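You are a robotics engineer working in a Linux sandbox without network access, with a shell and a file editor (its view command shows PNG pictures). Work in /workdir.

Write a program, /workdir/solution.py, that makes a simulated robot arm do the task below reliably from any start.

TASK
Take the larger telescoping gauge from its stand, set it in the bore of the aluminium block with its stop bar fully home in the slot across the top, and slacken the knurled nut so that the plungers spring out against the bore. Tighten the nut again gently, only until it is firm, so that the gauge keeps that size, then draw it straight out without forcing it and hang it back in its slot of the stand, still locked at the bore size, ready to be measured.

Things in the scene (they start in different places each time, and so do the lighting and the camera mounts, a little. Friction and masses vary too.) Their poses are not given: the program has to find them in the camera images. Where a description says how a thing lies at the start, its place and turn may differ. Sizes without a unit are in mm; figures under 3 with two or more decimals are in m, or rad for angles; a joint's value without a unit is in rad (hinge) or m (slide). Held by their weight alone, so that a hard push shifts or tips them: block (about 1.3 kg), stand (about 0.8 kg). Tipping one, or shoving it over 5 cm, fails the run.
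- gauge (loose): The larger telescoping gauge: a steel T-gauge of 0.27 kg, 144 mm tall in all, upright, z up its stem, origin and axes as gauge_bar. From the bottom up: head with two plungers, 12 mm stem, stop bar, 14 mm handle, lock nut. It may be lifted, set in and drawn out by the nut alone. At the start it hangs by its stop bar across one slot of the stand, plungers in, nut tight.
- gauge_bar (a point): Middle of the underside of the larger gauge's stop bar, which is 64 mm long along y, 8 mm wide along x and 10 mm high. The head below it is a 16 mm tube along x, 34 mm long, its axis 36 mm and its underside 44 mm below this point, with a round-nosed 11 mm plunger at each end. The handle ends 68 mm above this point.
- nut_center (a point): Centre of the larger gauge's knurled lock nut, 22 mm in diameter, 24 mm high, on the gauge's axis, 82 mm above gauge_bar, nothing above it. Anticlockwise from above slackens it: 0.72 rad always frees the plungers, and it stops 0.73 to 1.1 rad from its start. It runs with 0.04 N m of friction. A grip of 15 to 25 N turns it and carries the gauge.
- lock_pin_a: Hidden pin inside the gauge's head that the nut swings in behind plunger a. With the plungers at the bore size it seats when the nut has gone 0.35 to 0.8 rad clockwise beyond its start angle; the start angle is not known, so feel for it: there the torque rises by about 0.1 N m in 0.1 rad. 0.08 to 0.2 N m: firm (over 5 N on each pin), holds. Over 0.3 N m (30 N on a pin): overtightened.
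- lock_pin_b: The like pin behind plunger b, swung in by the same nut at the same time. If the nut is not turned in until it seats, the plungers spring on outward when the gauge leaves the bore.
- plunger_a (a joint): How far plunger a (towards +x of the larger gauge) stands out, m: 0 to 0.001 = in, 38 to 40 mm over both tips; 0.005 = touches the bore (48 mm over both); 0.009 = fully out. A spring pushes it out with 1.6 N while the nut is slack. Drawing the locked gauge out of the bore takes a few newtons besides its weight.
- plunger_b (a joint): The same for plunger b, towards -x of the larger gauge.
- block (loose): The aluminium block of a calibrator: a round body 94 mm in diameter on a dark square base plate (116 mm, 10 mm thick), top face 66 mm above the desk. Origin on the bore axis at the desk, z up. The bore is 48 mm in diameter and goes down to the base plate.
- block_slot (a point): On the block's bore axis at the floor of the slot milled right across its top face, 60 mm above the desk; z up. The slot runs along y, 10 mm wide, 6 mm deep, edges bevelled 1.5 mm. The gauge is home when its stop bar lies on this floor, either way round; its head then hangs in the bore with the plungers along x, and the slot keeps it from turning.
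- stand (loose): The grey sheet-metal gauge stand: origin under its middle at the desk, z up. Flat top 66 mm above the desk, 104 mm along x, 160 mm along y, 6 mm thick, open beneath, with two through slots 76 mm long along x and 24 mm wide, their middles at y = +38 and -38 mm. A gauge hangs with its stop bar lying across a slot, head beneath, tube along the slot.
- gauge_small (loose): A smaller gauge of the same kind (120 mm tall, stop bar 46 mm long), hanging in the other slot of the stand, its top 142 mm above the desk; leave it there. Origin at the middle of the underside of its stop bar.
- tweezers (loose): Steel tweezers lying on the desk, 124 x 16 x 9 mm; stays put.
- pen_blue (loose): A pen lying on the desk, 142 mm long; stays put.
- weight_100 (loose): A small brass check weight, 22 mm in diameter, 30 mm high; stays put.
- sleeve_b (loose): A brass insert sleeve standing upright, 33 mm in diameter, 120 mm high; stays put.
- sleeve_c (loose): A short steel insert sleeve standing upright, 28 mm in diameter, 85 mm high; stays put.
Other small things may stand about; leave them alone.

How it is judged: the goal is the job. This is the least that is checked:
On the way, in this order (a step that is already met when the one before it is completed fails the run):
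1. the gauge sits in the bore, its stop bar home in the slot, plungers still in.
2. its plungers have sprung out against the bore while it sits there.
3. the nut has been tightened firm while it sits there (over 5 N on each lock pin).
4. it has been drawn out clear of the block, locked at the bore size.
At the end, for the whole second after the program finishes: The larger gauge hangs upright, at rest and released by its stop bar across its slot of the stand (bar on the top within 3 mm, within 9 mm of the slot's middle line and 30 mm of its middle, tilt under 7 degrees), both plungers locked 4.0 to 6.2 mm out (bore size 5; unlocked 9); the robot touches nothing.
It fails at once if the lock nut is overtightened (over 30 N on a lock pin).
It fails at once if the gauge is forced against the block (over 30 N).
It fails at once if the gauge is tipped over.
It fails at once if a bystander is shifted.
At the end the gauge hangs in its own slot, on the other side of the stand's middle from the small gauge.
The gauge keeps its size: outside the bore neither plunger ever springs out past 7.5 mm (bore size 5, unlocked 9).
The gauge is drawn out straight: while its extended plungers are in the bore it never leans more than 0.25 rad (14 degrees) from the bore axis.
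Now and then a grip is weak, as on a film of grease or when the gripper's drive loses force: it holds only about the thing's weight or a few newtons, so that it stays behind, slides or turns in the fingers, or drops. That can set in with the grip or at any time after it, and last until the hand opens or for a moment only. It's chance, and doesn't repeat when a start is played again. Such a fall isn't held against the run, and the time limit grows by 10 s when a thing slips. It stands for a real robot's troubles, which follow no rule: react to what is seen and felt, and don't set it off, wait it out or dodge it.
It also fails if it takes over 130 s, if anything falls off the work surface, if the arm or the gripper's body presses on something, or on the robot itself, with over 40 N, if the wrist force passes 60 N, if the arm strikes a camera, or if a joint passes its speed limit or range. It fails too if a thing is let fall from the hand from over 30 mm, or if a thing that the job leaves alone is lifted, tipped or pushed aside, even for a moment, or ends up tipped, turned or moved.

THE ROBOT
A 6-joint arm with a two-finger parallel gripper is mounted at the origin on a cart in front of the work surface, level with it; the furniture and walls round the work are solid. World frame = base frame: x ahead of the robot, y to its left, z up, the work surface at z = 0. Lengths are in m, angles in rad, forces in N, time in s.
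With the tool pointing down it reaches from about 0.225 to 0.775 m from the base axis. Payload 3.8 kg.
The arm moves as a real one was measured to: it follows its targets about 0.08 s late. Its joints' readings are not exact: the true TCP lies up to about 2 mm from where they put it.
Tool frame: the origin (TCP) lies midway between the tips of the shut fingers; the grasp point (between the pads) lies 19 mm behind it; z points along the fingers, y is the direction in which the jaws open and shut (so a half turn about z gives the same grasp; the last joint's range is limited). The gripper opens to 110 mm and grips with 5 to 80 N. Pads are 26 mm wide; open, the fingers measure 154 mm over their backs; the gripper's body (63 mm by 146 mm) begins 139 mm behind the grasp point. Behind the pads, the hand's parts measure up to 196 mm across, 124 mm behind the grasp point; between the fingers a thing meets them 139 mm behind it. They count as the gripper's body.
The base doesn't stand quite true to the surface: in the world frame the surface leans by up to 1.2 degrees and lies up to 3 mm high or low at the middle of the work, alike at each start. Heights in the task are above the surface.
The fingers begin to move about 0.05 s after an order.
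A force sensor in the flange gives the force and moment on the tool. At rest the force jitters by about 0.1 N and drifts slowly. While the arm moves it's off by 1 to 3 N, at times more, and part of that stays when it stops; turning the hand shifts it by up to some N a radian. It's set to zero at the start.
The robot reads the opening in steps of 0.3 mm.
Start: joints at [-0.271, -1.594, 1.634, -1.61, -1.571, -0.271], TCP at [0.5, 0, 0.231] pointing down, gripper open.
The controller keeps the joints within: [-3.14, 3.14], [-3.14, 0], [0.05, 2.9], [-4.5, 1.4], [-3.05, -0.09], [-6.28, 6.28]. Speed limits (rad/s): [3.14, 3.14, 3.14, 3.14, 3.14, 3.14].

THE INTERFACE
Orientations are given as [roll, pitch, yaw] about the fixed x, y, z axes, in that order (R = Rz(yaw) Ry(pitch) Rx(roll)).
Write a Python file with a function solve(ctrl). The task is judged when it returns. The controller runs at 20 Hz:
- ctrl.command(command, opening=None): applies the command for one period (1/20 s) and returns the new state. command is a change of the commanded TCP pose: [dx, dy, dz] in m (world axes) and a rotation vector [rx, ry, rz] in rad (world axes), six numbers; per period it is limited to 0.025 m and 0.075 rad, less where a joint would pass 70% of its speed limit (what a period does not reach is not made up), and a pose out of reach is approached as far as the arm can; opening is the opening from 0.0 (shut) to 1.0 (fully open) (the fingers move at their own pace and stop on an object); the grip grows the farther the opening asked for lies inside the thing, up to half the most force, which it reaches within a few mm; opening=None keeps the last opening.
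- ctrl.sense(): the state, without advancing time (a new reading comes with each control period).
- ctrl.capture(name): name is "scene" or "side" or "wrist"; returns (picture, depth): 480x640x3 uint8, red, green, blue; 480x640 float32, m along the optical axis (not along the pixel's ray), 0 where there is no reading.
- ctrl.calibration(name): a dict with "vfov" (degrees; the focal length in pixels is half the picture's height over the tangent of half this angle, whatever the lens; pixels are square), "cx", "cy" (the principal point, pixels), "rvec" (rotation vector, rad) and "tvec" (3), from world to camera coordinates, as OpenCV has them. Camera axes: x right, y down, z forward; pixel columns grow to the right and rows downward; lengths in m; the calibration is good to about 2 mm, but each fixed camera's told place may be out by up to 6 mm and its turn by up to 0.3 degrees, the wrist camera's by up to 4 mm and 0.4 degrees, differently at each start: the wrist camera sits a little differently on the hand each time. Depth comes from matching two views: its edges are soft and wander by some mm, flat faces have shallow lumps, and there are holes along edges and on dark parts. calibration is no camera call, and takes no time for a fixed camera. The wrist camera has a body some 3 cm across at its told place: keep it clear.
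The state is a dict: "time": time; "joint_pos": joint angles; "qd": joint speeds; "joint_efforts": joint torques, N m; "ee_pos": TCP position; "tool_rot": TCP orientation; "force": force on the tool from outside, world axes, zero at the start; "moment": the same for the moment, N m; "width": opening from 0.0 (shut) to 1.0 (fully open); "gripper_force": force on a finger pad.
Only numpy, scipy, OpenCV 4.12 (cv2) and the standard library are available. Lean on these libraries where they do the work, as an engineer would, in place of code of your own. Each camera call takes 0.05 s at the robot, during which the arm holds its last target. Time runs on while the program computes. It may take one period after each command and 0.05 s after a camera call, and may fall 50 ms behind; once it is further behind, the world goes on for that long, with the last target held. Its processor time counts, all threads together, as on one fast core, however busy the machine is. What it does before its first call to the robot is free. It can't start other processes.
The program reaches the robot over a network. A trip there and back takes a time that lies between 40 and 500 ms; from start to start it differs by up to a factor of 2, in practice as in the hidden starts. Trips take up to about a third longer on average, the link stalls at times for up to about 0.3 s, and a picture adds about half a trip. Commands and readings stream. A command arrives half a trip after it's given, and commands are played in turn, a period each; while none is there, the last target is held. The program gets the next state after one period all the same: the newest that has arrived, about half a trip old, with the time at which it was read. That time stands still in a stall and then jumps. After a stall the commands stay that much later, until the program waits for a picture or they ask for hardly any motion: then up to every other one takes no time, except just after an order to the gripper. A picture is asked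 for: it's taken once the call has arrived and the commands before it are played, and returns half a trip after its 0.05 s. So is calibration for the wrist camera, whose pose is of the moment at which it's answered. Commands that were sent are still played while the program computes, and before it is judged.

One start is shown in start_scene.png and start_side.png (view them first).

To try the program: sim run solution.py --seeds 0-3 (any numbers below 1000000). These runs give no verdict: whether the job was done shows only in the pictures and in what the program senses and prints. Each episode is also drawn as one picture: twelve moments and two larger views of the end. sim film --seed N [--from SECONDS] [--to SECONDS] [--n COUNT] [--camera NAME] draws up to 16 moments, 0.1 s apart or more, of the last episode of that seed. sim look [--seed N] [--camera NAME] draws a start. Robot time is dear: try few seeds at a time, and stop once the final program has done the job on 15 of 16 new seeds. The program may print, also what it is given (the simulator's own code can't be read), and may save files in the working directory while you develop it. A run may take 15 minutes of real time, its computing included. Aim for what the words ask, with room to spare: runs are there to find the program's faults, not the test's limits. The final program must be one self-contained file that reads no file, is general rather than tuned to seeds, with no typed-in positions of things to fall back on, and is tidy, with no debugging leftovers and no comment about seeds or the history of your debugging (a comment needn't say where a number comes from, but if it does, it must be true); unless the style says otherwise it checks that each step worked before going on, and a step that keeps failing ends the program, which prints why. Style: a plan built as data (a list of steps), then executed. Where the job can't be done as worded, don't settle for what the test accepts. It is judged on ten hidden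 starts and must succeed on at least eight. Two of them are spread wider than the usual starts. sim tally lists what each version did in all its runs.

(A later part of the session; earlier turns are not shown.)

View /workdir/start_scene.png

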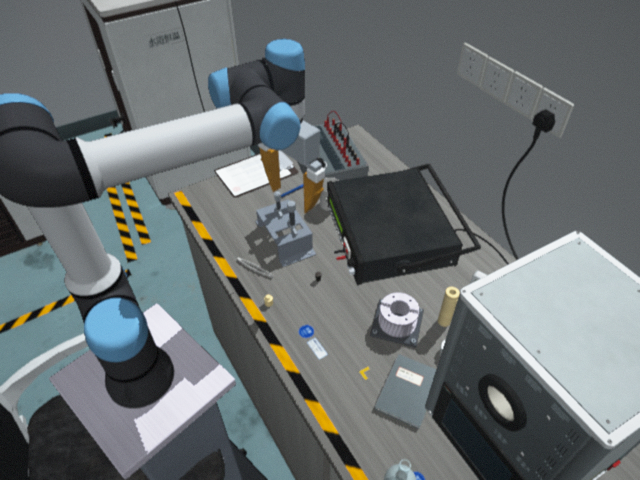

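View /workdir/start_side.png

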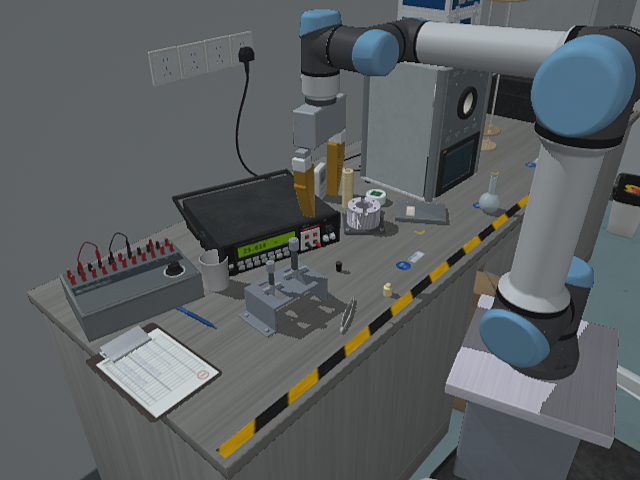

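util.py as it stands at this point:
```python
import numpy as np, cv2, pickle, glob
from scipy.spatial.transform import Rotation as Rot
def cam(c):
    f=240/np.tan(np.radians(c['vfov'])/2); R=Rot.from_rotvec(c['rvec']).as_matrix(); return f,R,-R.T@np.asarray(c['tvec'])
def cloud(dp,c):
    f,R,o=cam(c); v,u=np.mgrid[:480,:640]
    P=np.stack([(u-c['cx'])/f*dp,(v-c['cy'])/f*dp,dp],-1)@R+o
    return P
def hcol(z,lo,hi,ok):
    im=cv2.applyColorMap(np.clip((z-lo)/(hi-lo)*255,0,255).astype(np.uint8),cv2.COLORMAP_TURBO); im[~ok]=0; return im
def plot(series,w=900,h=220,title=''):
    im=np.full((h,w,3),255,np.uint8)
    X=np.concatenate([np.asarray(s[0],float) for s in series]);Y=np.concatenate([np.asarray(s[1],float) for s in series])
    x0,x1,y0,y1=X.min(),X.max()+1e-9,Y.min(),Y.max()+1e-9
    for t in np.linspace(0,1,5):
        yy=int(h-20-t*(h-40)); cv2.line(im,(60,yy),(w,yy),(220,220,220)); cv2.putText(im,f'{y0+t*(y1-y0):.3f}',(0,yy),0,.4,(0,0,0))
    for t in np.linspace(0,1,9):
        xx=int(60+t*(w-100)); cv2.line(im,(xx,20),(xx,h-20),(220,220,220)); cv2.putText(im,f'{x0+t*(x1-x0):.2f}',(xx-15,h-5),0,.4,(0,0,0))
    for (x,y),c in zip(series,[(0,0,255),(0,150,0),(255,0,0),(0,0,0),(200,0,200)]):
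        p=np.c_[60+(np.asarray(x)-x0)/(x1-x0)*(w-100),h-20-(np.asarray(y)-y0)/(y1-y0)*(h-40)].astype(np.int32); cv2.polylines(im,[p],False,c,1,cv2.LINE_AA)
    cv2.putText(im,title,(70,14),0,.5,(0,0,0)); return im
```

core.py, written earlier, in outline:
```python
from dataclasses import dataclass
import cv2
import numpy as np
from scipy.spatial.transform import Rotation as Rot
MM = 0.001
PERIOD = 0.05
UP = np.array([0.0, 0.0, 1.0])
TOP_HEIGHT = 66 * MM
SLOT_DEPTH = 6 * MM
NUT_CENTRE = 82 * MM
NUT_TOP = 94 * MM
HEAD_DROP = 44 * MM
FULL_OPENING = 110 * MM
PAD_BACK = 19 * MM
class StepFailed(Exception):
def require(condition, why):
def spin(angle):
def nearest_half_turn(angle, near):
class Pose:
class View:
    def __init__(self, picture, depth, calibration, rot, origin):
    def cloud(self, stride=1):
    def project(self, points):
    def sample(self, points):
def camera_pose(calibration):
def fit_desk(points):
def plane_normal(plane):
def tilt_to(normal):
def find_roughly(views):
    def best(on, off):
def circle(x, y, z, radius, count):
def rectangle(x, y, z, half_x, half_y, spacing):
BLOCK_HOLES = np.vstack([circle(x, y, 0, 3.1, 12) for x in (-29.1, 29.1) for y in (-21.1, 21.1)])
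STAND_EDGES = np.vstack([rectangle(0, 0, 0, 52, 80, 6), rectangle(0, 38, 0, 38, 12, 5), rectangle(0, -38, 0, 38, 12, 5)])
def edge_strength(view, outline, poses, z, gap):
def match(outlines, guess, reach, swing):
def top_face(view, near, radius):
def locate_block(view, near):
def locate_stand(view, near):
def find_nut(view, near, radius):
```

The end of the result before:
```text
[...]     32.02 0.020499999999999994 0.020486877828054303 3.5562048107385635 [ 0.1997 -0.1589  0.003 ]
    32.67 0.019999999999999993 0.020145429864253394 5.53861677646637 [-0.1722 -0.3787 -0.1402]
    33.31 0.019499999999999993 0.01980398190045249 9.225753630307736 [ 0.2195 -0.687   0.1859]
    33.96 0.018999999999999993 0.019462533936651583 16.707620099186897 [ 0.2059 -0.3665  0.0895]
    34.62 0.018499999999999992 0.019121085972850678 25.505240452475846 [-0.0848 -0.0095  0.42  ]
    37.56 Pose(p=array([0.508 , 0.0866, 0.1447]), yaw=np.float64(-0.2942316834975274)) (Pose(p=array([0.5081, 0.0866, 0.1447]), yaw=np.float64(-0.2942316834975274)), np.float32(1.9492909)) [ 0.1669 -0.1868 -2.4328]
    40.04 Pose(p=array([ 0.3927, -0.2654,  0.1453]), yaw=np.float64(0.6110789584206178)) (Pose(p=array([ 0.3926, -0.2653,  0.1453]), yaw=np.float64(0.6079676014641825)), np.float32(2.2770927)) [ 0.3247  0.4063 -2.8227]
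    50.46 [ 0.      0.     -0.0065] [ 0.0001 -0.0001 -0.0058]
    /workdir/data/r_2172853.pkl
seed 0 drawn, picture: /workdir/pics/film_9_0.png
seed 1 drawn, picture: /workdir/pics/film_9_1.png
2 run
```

```bash
cd /workdir; cat > pl.py <<'E'
from util import *
import sys
fn=sys.argv[1]; t0,t1=map(float,sys.argv[2:4])
d=pickle.load(open(fn,'rb')); T=[r for r in d['trail'] if t0<r['time']<t1]; g=lambda k:np.array([r[k] for r in T]); t=g('time'); F=g('force')
L=[l for l in d['log'] if t0<l[0]['time']<t1]; tl=[l[0]['time'] for l in L]
cv2.imwrite('m.png',np.vstack([plot([(t,F[:,0]),(t,F[:,1]),(t,F[:,2])],1800,260,'F'),plot([(t,g('twist'))],1800,260,'twist'),plot([(t,g('yaw')),(tl,[l[2] for l in L])],1800,160,'yaw'),plot([(t,g('p')[:,2]),(tl,[l[1][2] for l in L])],1800,160,'z'),plot([(t,g('grip'))],1800,140,'grip'),np.hstack([plot([(g('yaw'),g('twist'))],900,300,'twist/yaw'),plot([(g('p')[:,2]*1000,F[:,2])],900,300,'Fz/z')])]))
ims=[cv2.putText(cv2.resize(v[0][170:340,205:375,::-1],None,fx=2.2,fy=2.2,interpolation=cv2.INTER_CUBIC),f'{v[5]:.1f}',(5,20),0,.7,(0,0,255),2) for v in d['views'] if t0<v[5]<t1]
while len(ims)%5: ims.append(ims[0]*0)
if ims: cv2.imwrite('z.png',np.vstack([np.hstack(ims[i:i+5]) for i in range(0,len(ims),5)]))
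E
python3 pl.py data/r_2172809.pkl 20 102; cp z.png z0.png; python3 pl.py data/r_2172809.pkl 43 92; cp m.png m0.png;  python3 pl.py data/r_2172853.pkl 20 102; cp z.png z1.png; python3 pl.py data/r_2172853.pkl 43 92
```

View /workdir/m0.png

View /workdir/m.png

View /workdir/z0.png

View /workdir/z1.png

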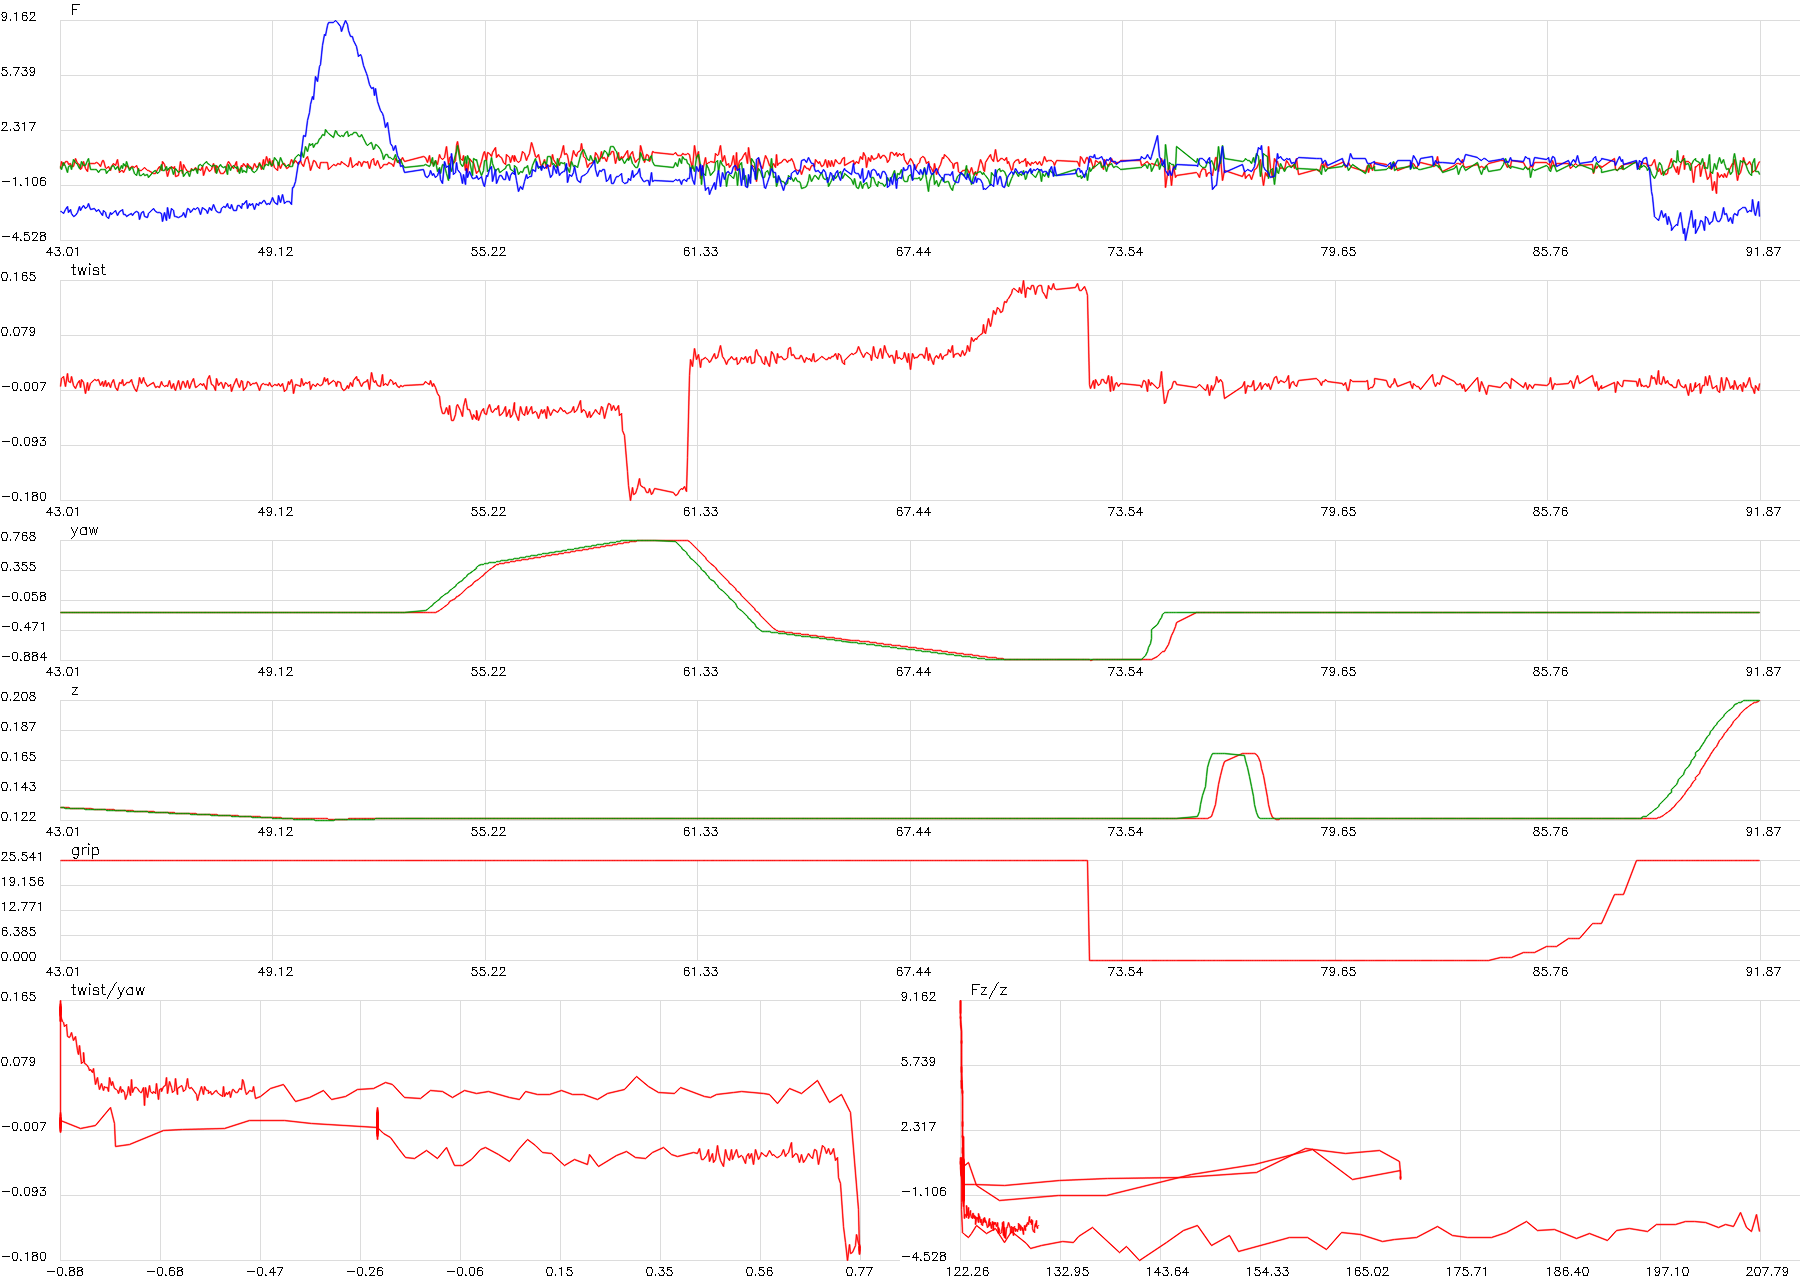

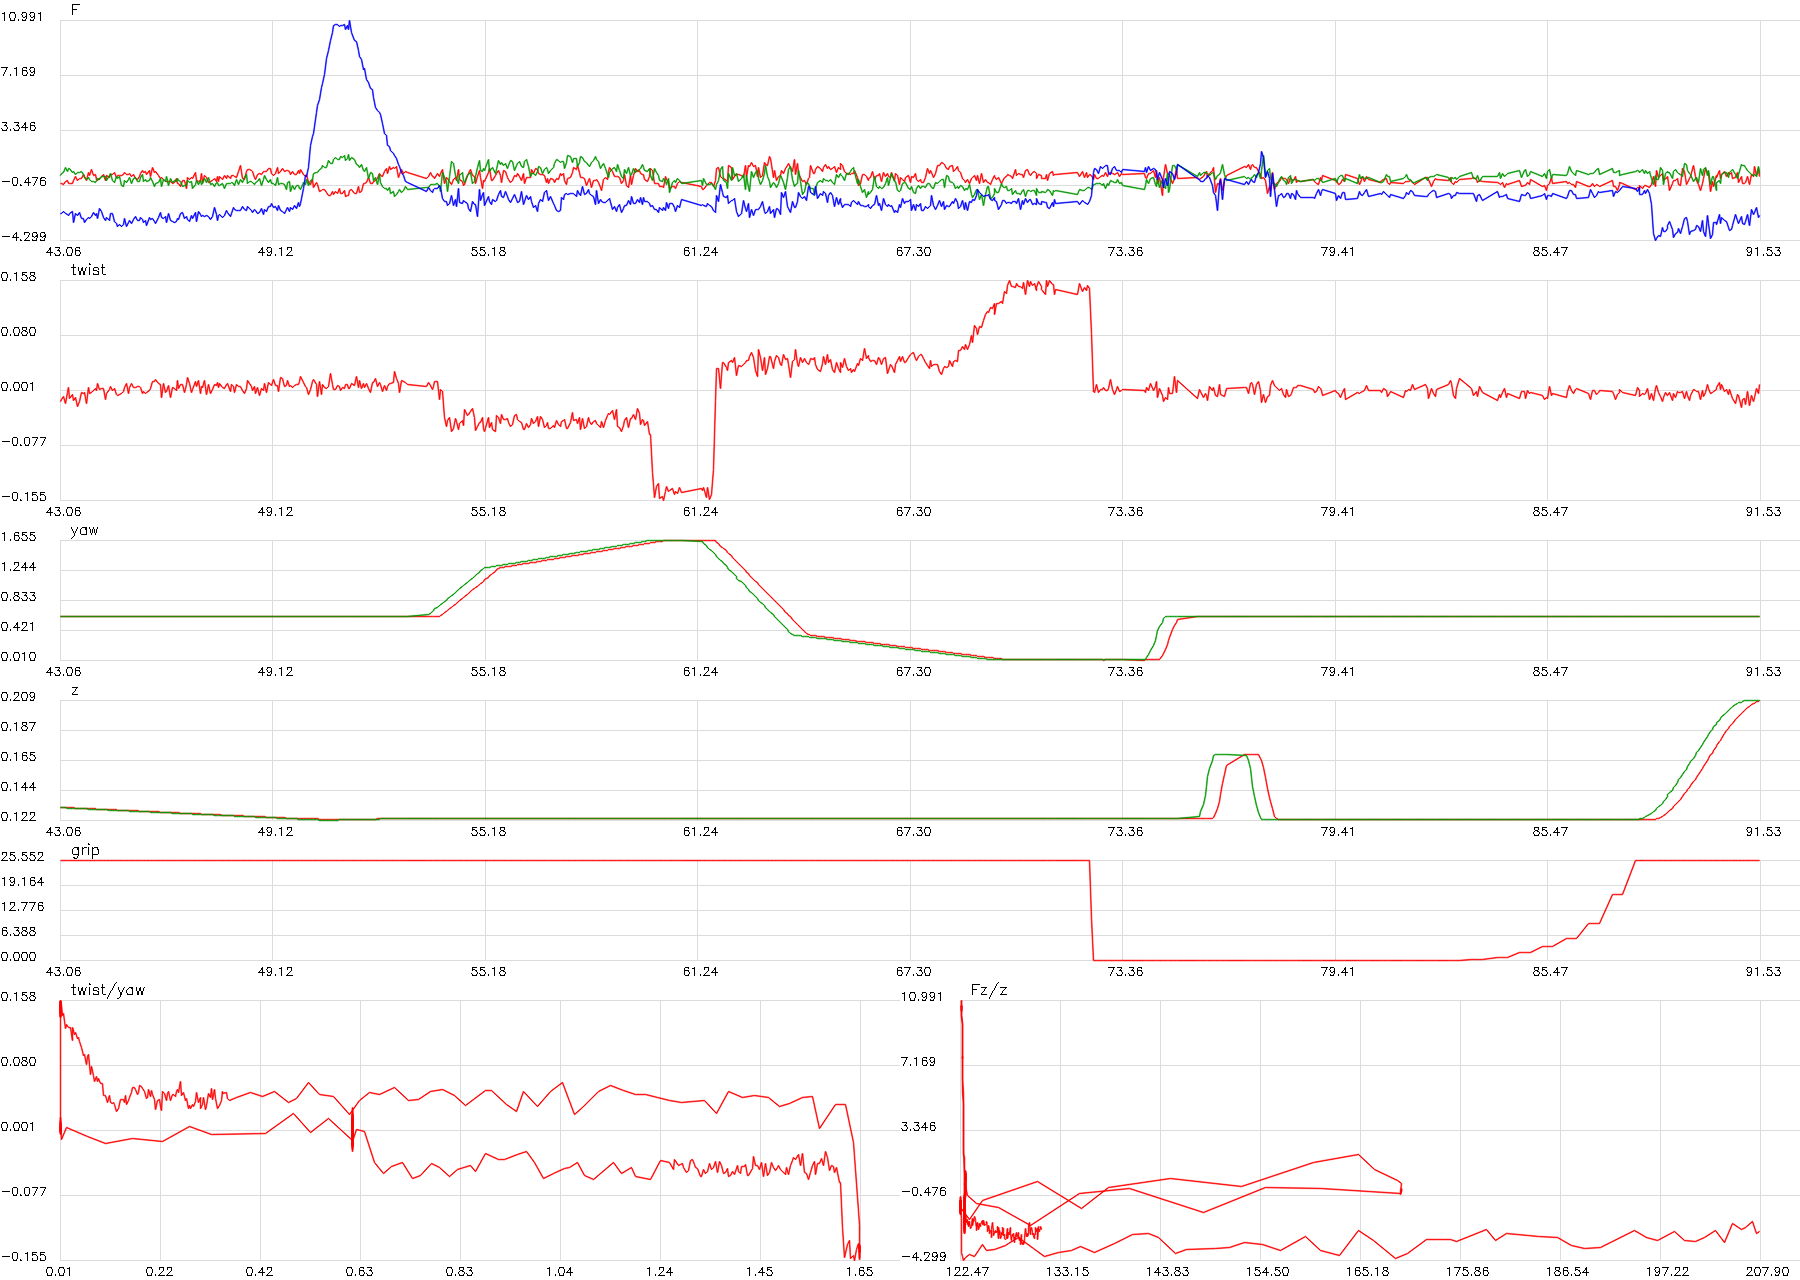

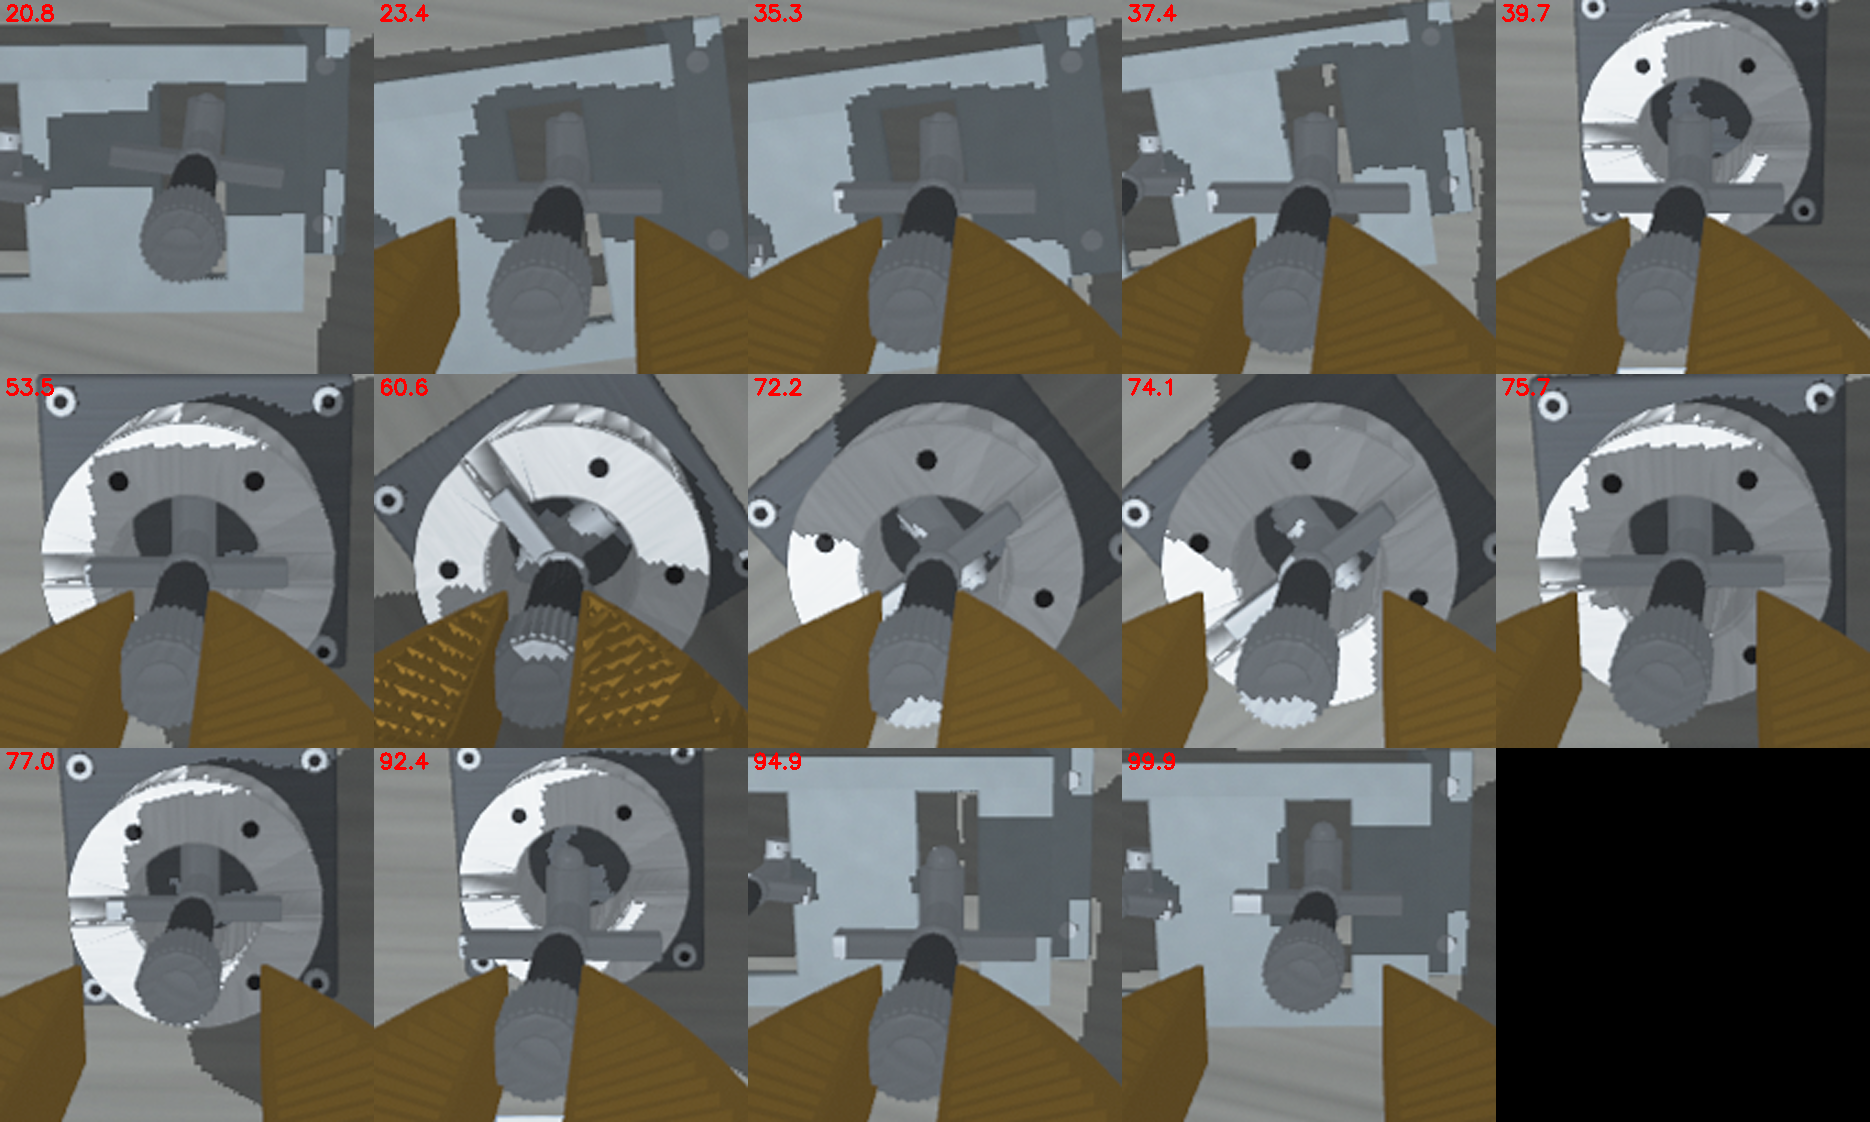

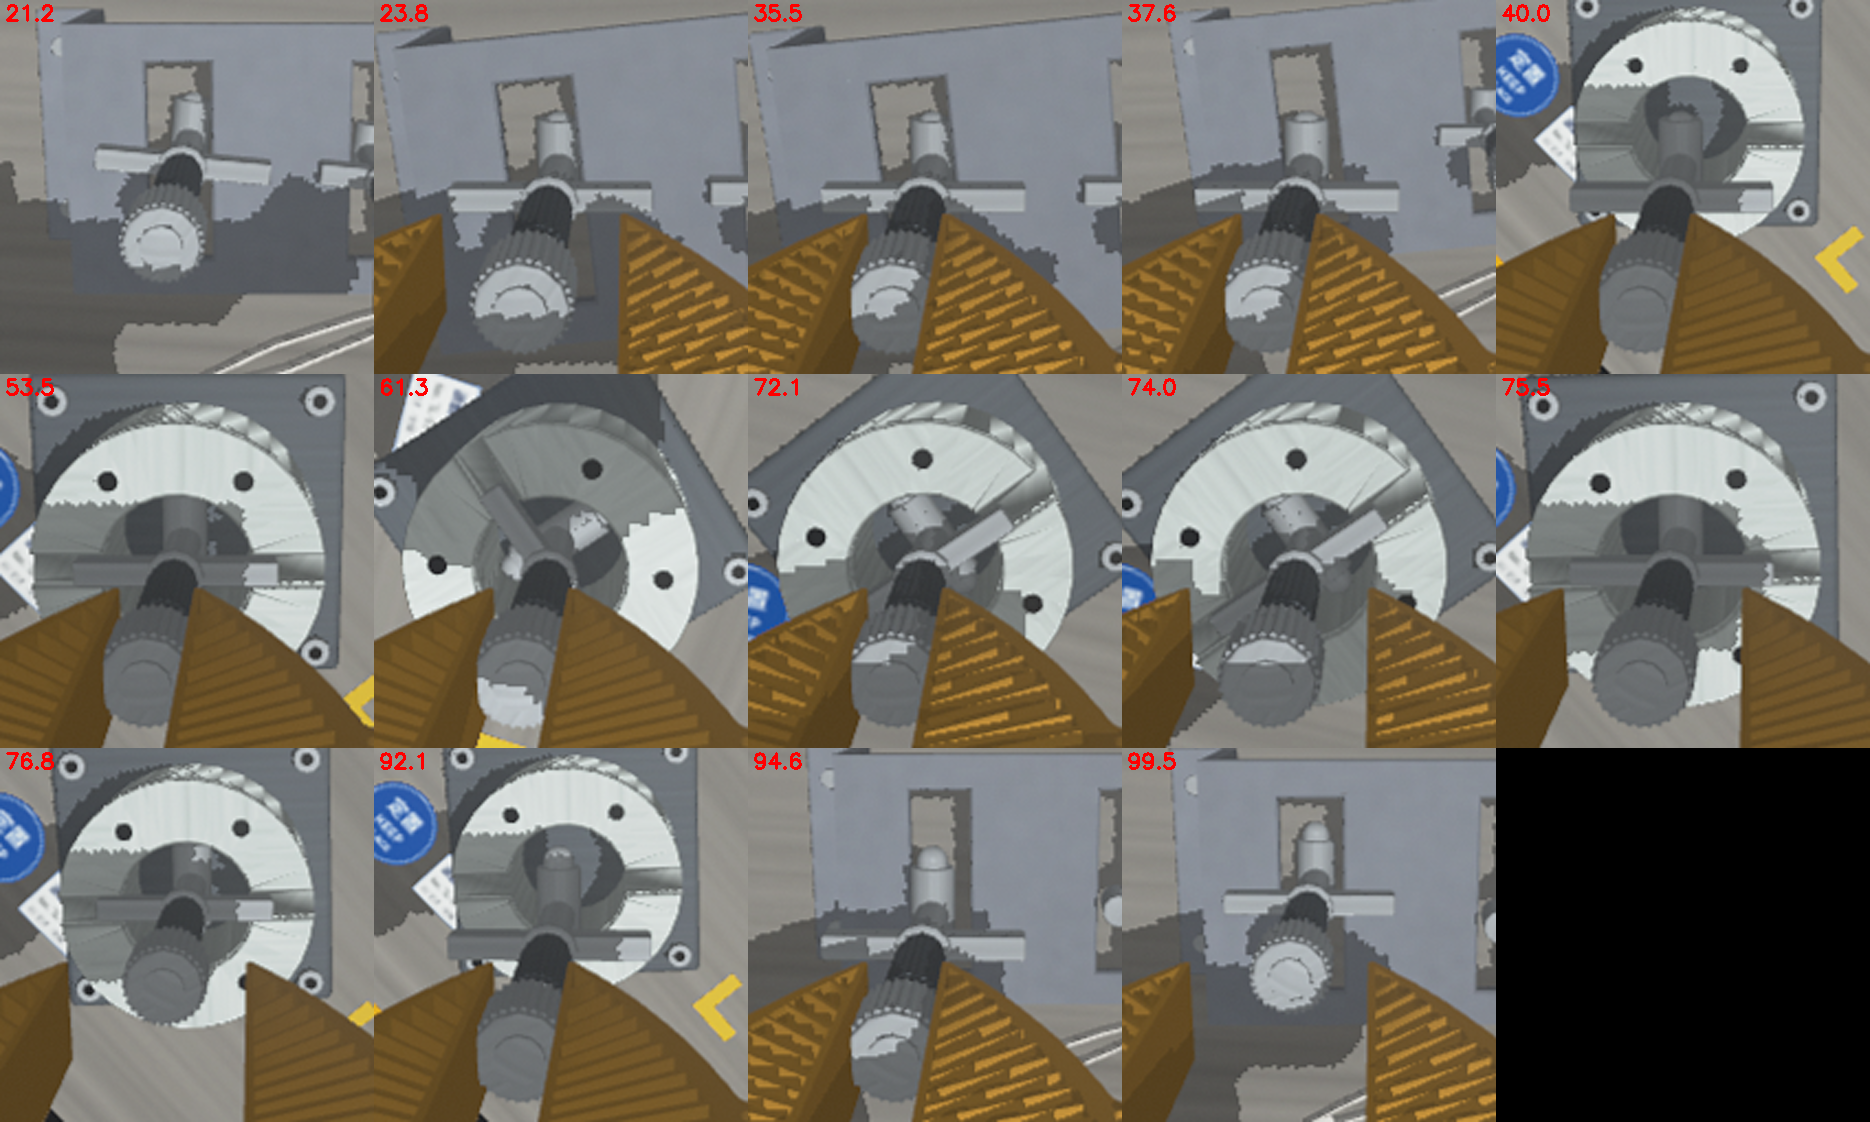

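```bash
cd /workdir; sim film --seed 1 --from 37.4 --to 39.4 --n 8 --camera side
```

View /workdir/pics/film_9_1.png

```text
picture: /workdir/pics/part_0_1.png
```

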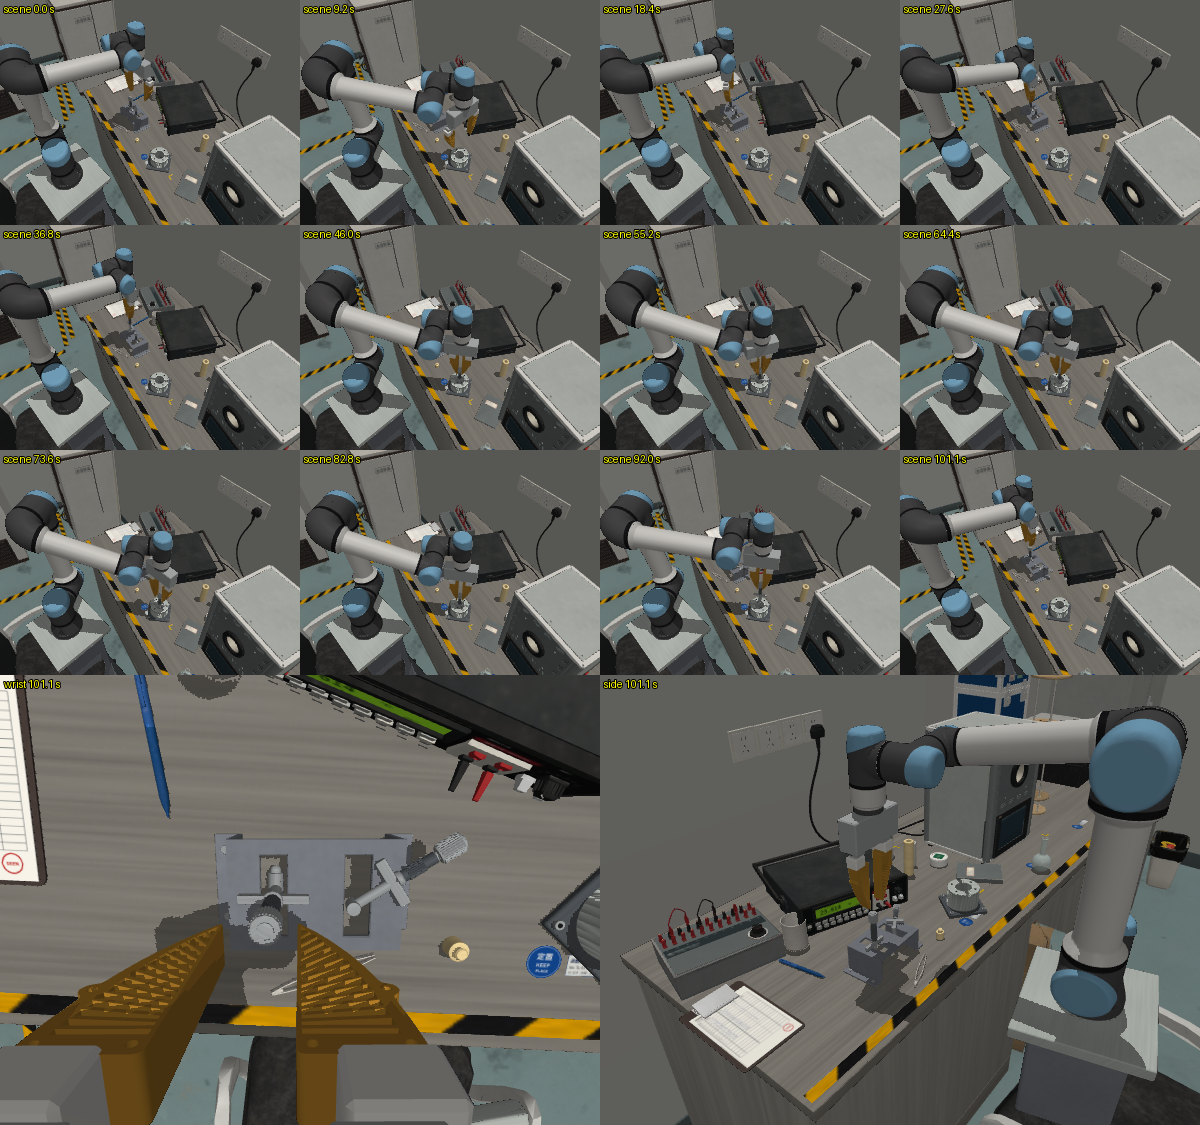

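```bash
cd /workdir; for s in $(seq 10 33); do sim look --seed $s; done | awk '{print $2}' > l.txt; python3 -c "
import cv2,numpy as np
ims=[cv2.imread(l.strip())[150:430,170:520] for l in open('l.txt')]
cv2.imwrite('m.png',np.vstack([np.hstack(ims[i:i+6]) for i in range(0,24,6)]))"
cat > t4.py <<'E'
from core import *
import pickle
def mk(v): return View(v[0],v[1],v[2],Rot.from_rotvec(v[3]),v[4])
for fn,z in (('data/r_2172809.pkl',.0647),('data/r_2172853.pkl',.065)):
  d=pickle.load(open(fn,'rb'))
  for v in d['views']:
    if 14<v[5]<22:
      V=mk(v); g0=Pose(np.r_[v[6][:2],z],-.2); o=gauge_outline(V,g0); a,_=match([(V,o)],g0,3*MM,.3)
      print(v[5],[(match([(V,q)],a,1.2*MM,s)[0].p[:2]*1000).round(2) for q,s in ((o,.02),(o[o[:,2]<.05],.02),(o[o[:,2]>.05],0))])
    if v[5]>22:
      P=mk(v).cloud()-v[6]; P=spin(-v[7]).apply(P); P=P[(abs(P[:,1])<.004)&(abs(P[:,0])<.016)&(P[:,2]>-.02)&(P[:,2]<.05)]
      t=np.percentile(P[:,2],80); Q=P[P[:,2]>t-.003]
      print(round(v[5],1),len(P),round(t*1000,2),(np.median(Q,0)*1000).round(2),round((np.median(Q[:,2])+v[6][2])*1000,2))
E
python3 t4.py
```

View /workdir/m.png

```text
16.4 [array([516.66,  64.9 ]), array([516.66,  64.7 ]), array([516.46,  65.  ])]
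20.775 [array([517.35,  64.9 ]), array([517.15,  64.9 ]), array([517.65,  64.9 ])]
23.4 922 32.3 [ 2.63 -0.29 31.72] 159.38
35.3 928 32.39 [ 2.45 -0.27 31.86] 159.53
37.4 909 32.25 [2.61e+00 1.00e-02 3.18e+01] 239.22
39.7 906 32.18 [ 2.990e+00 -2.000e-02  3.164e+01] 239.76
53.5 924 32.41 [ 2.38 -0.16 31.88] 154.49
60.6 928 32.26 [ 2.47 -0.09 31.74] 154.36
72.2 935 32.24 [ 2.55  0.04 31.73] 154.36
74.1 933 32.22 [ 2.630e+00 -3.000e-02  3.179e+01] 154.45
75.7 900 32.11 [3.000e+00 3.000e-02 3.162e+01] 154.29
77.0 435 -14.12 [  1.81   0.1  -14.72] 154.66
92.4 936 32.38 [ 2.570e+00 -2.000e-02  3.198e+01] 240.11
94.9 919 32.45 [ 2.820e+00 -3.000e-02  3.197e+01] 239.39
Traceback (most recent call last):
  File "/workdir/t4.py", line 12, in <module>
    t=np.percentile(P[:,2],80); Q=P[P[:,2]>t-.003]
IndexError: index -1 is out of bounds for axis 0 with size 0
```

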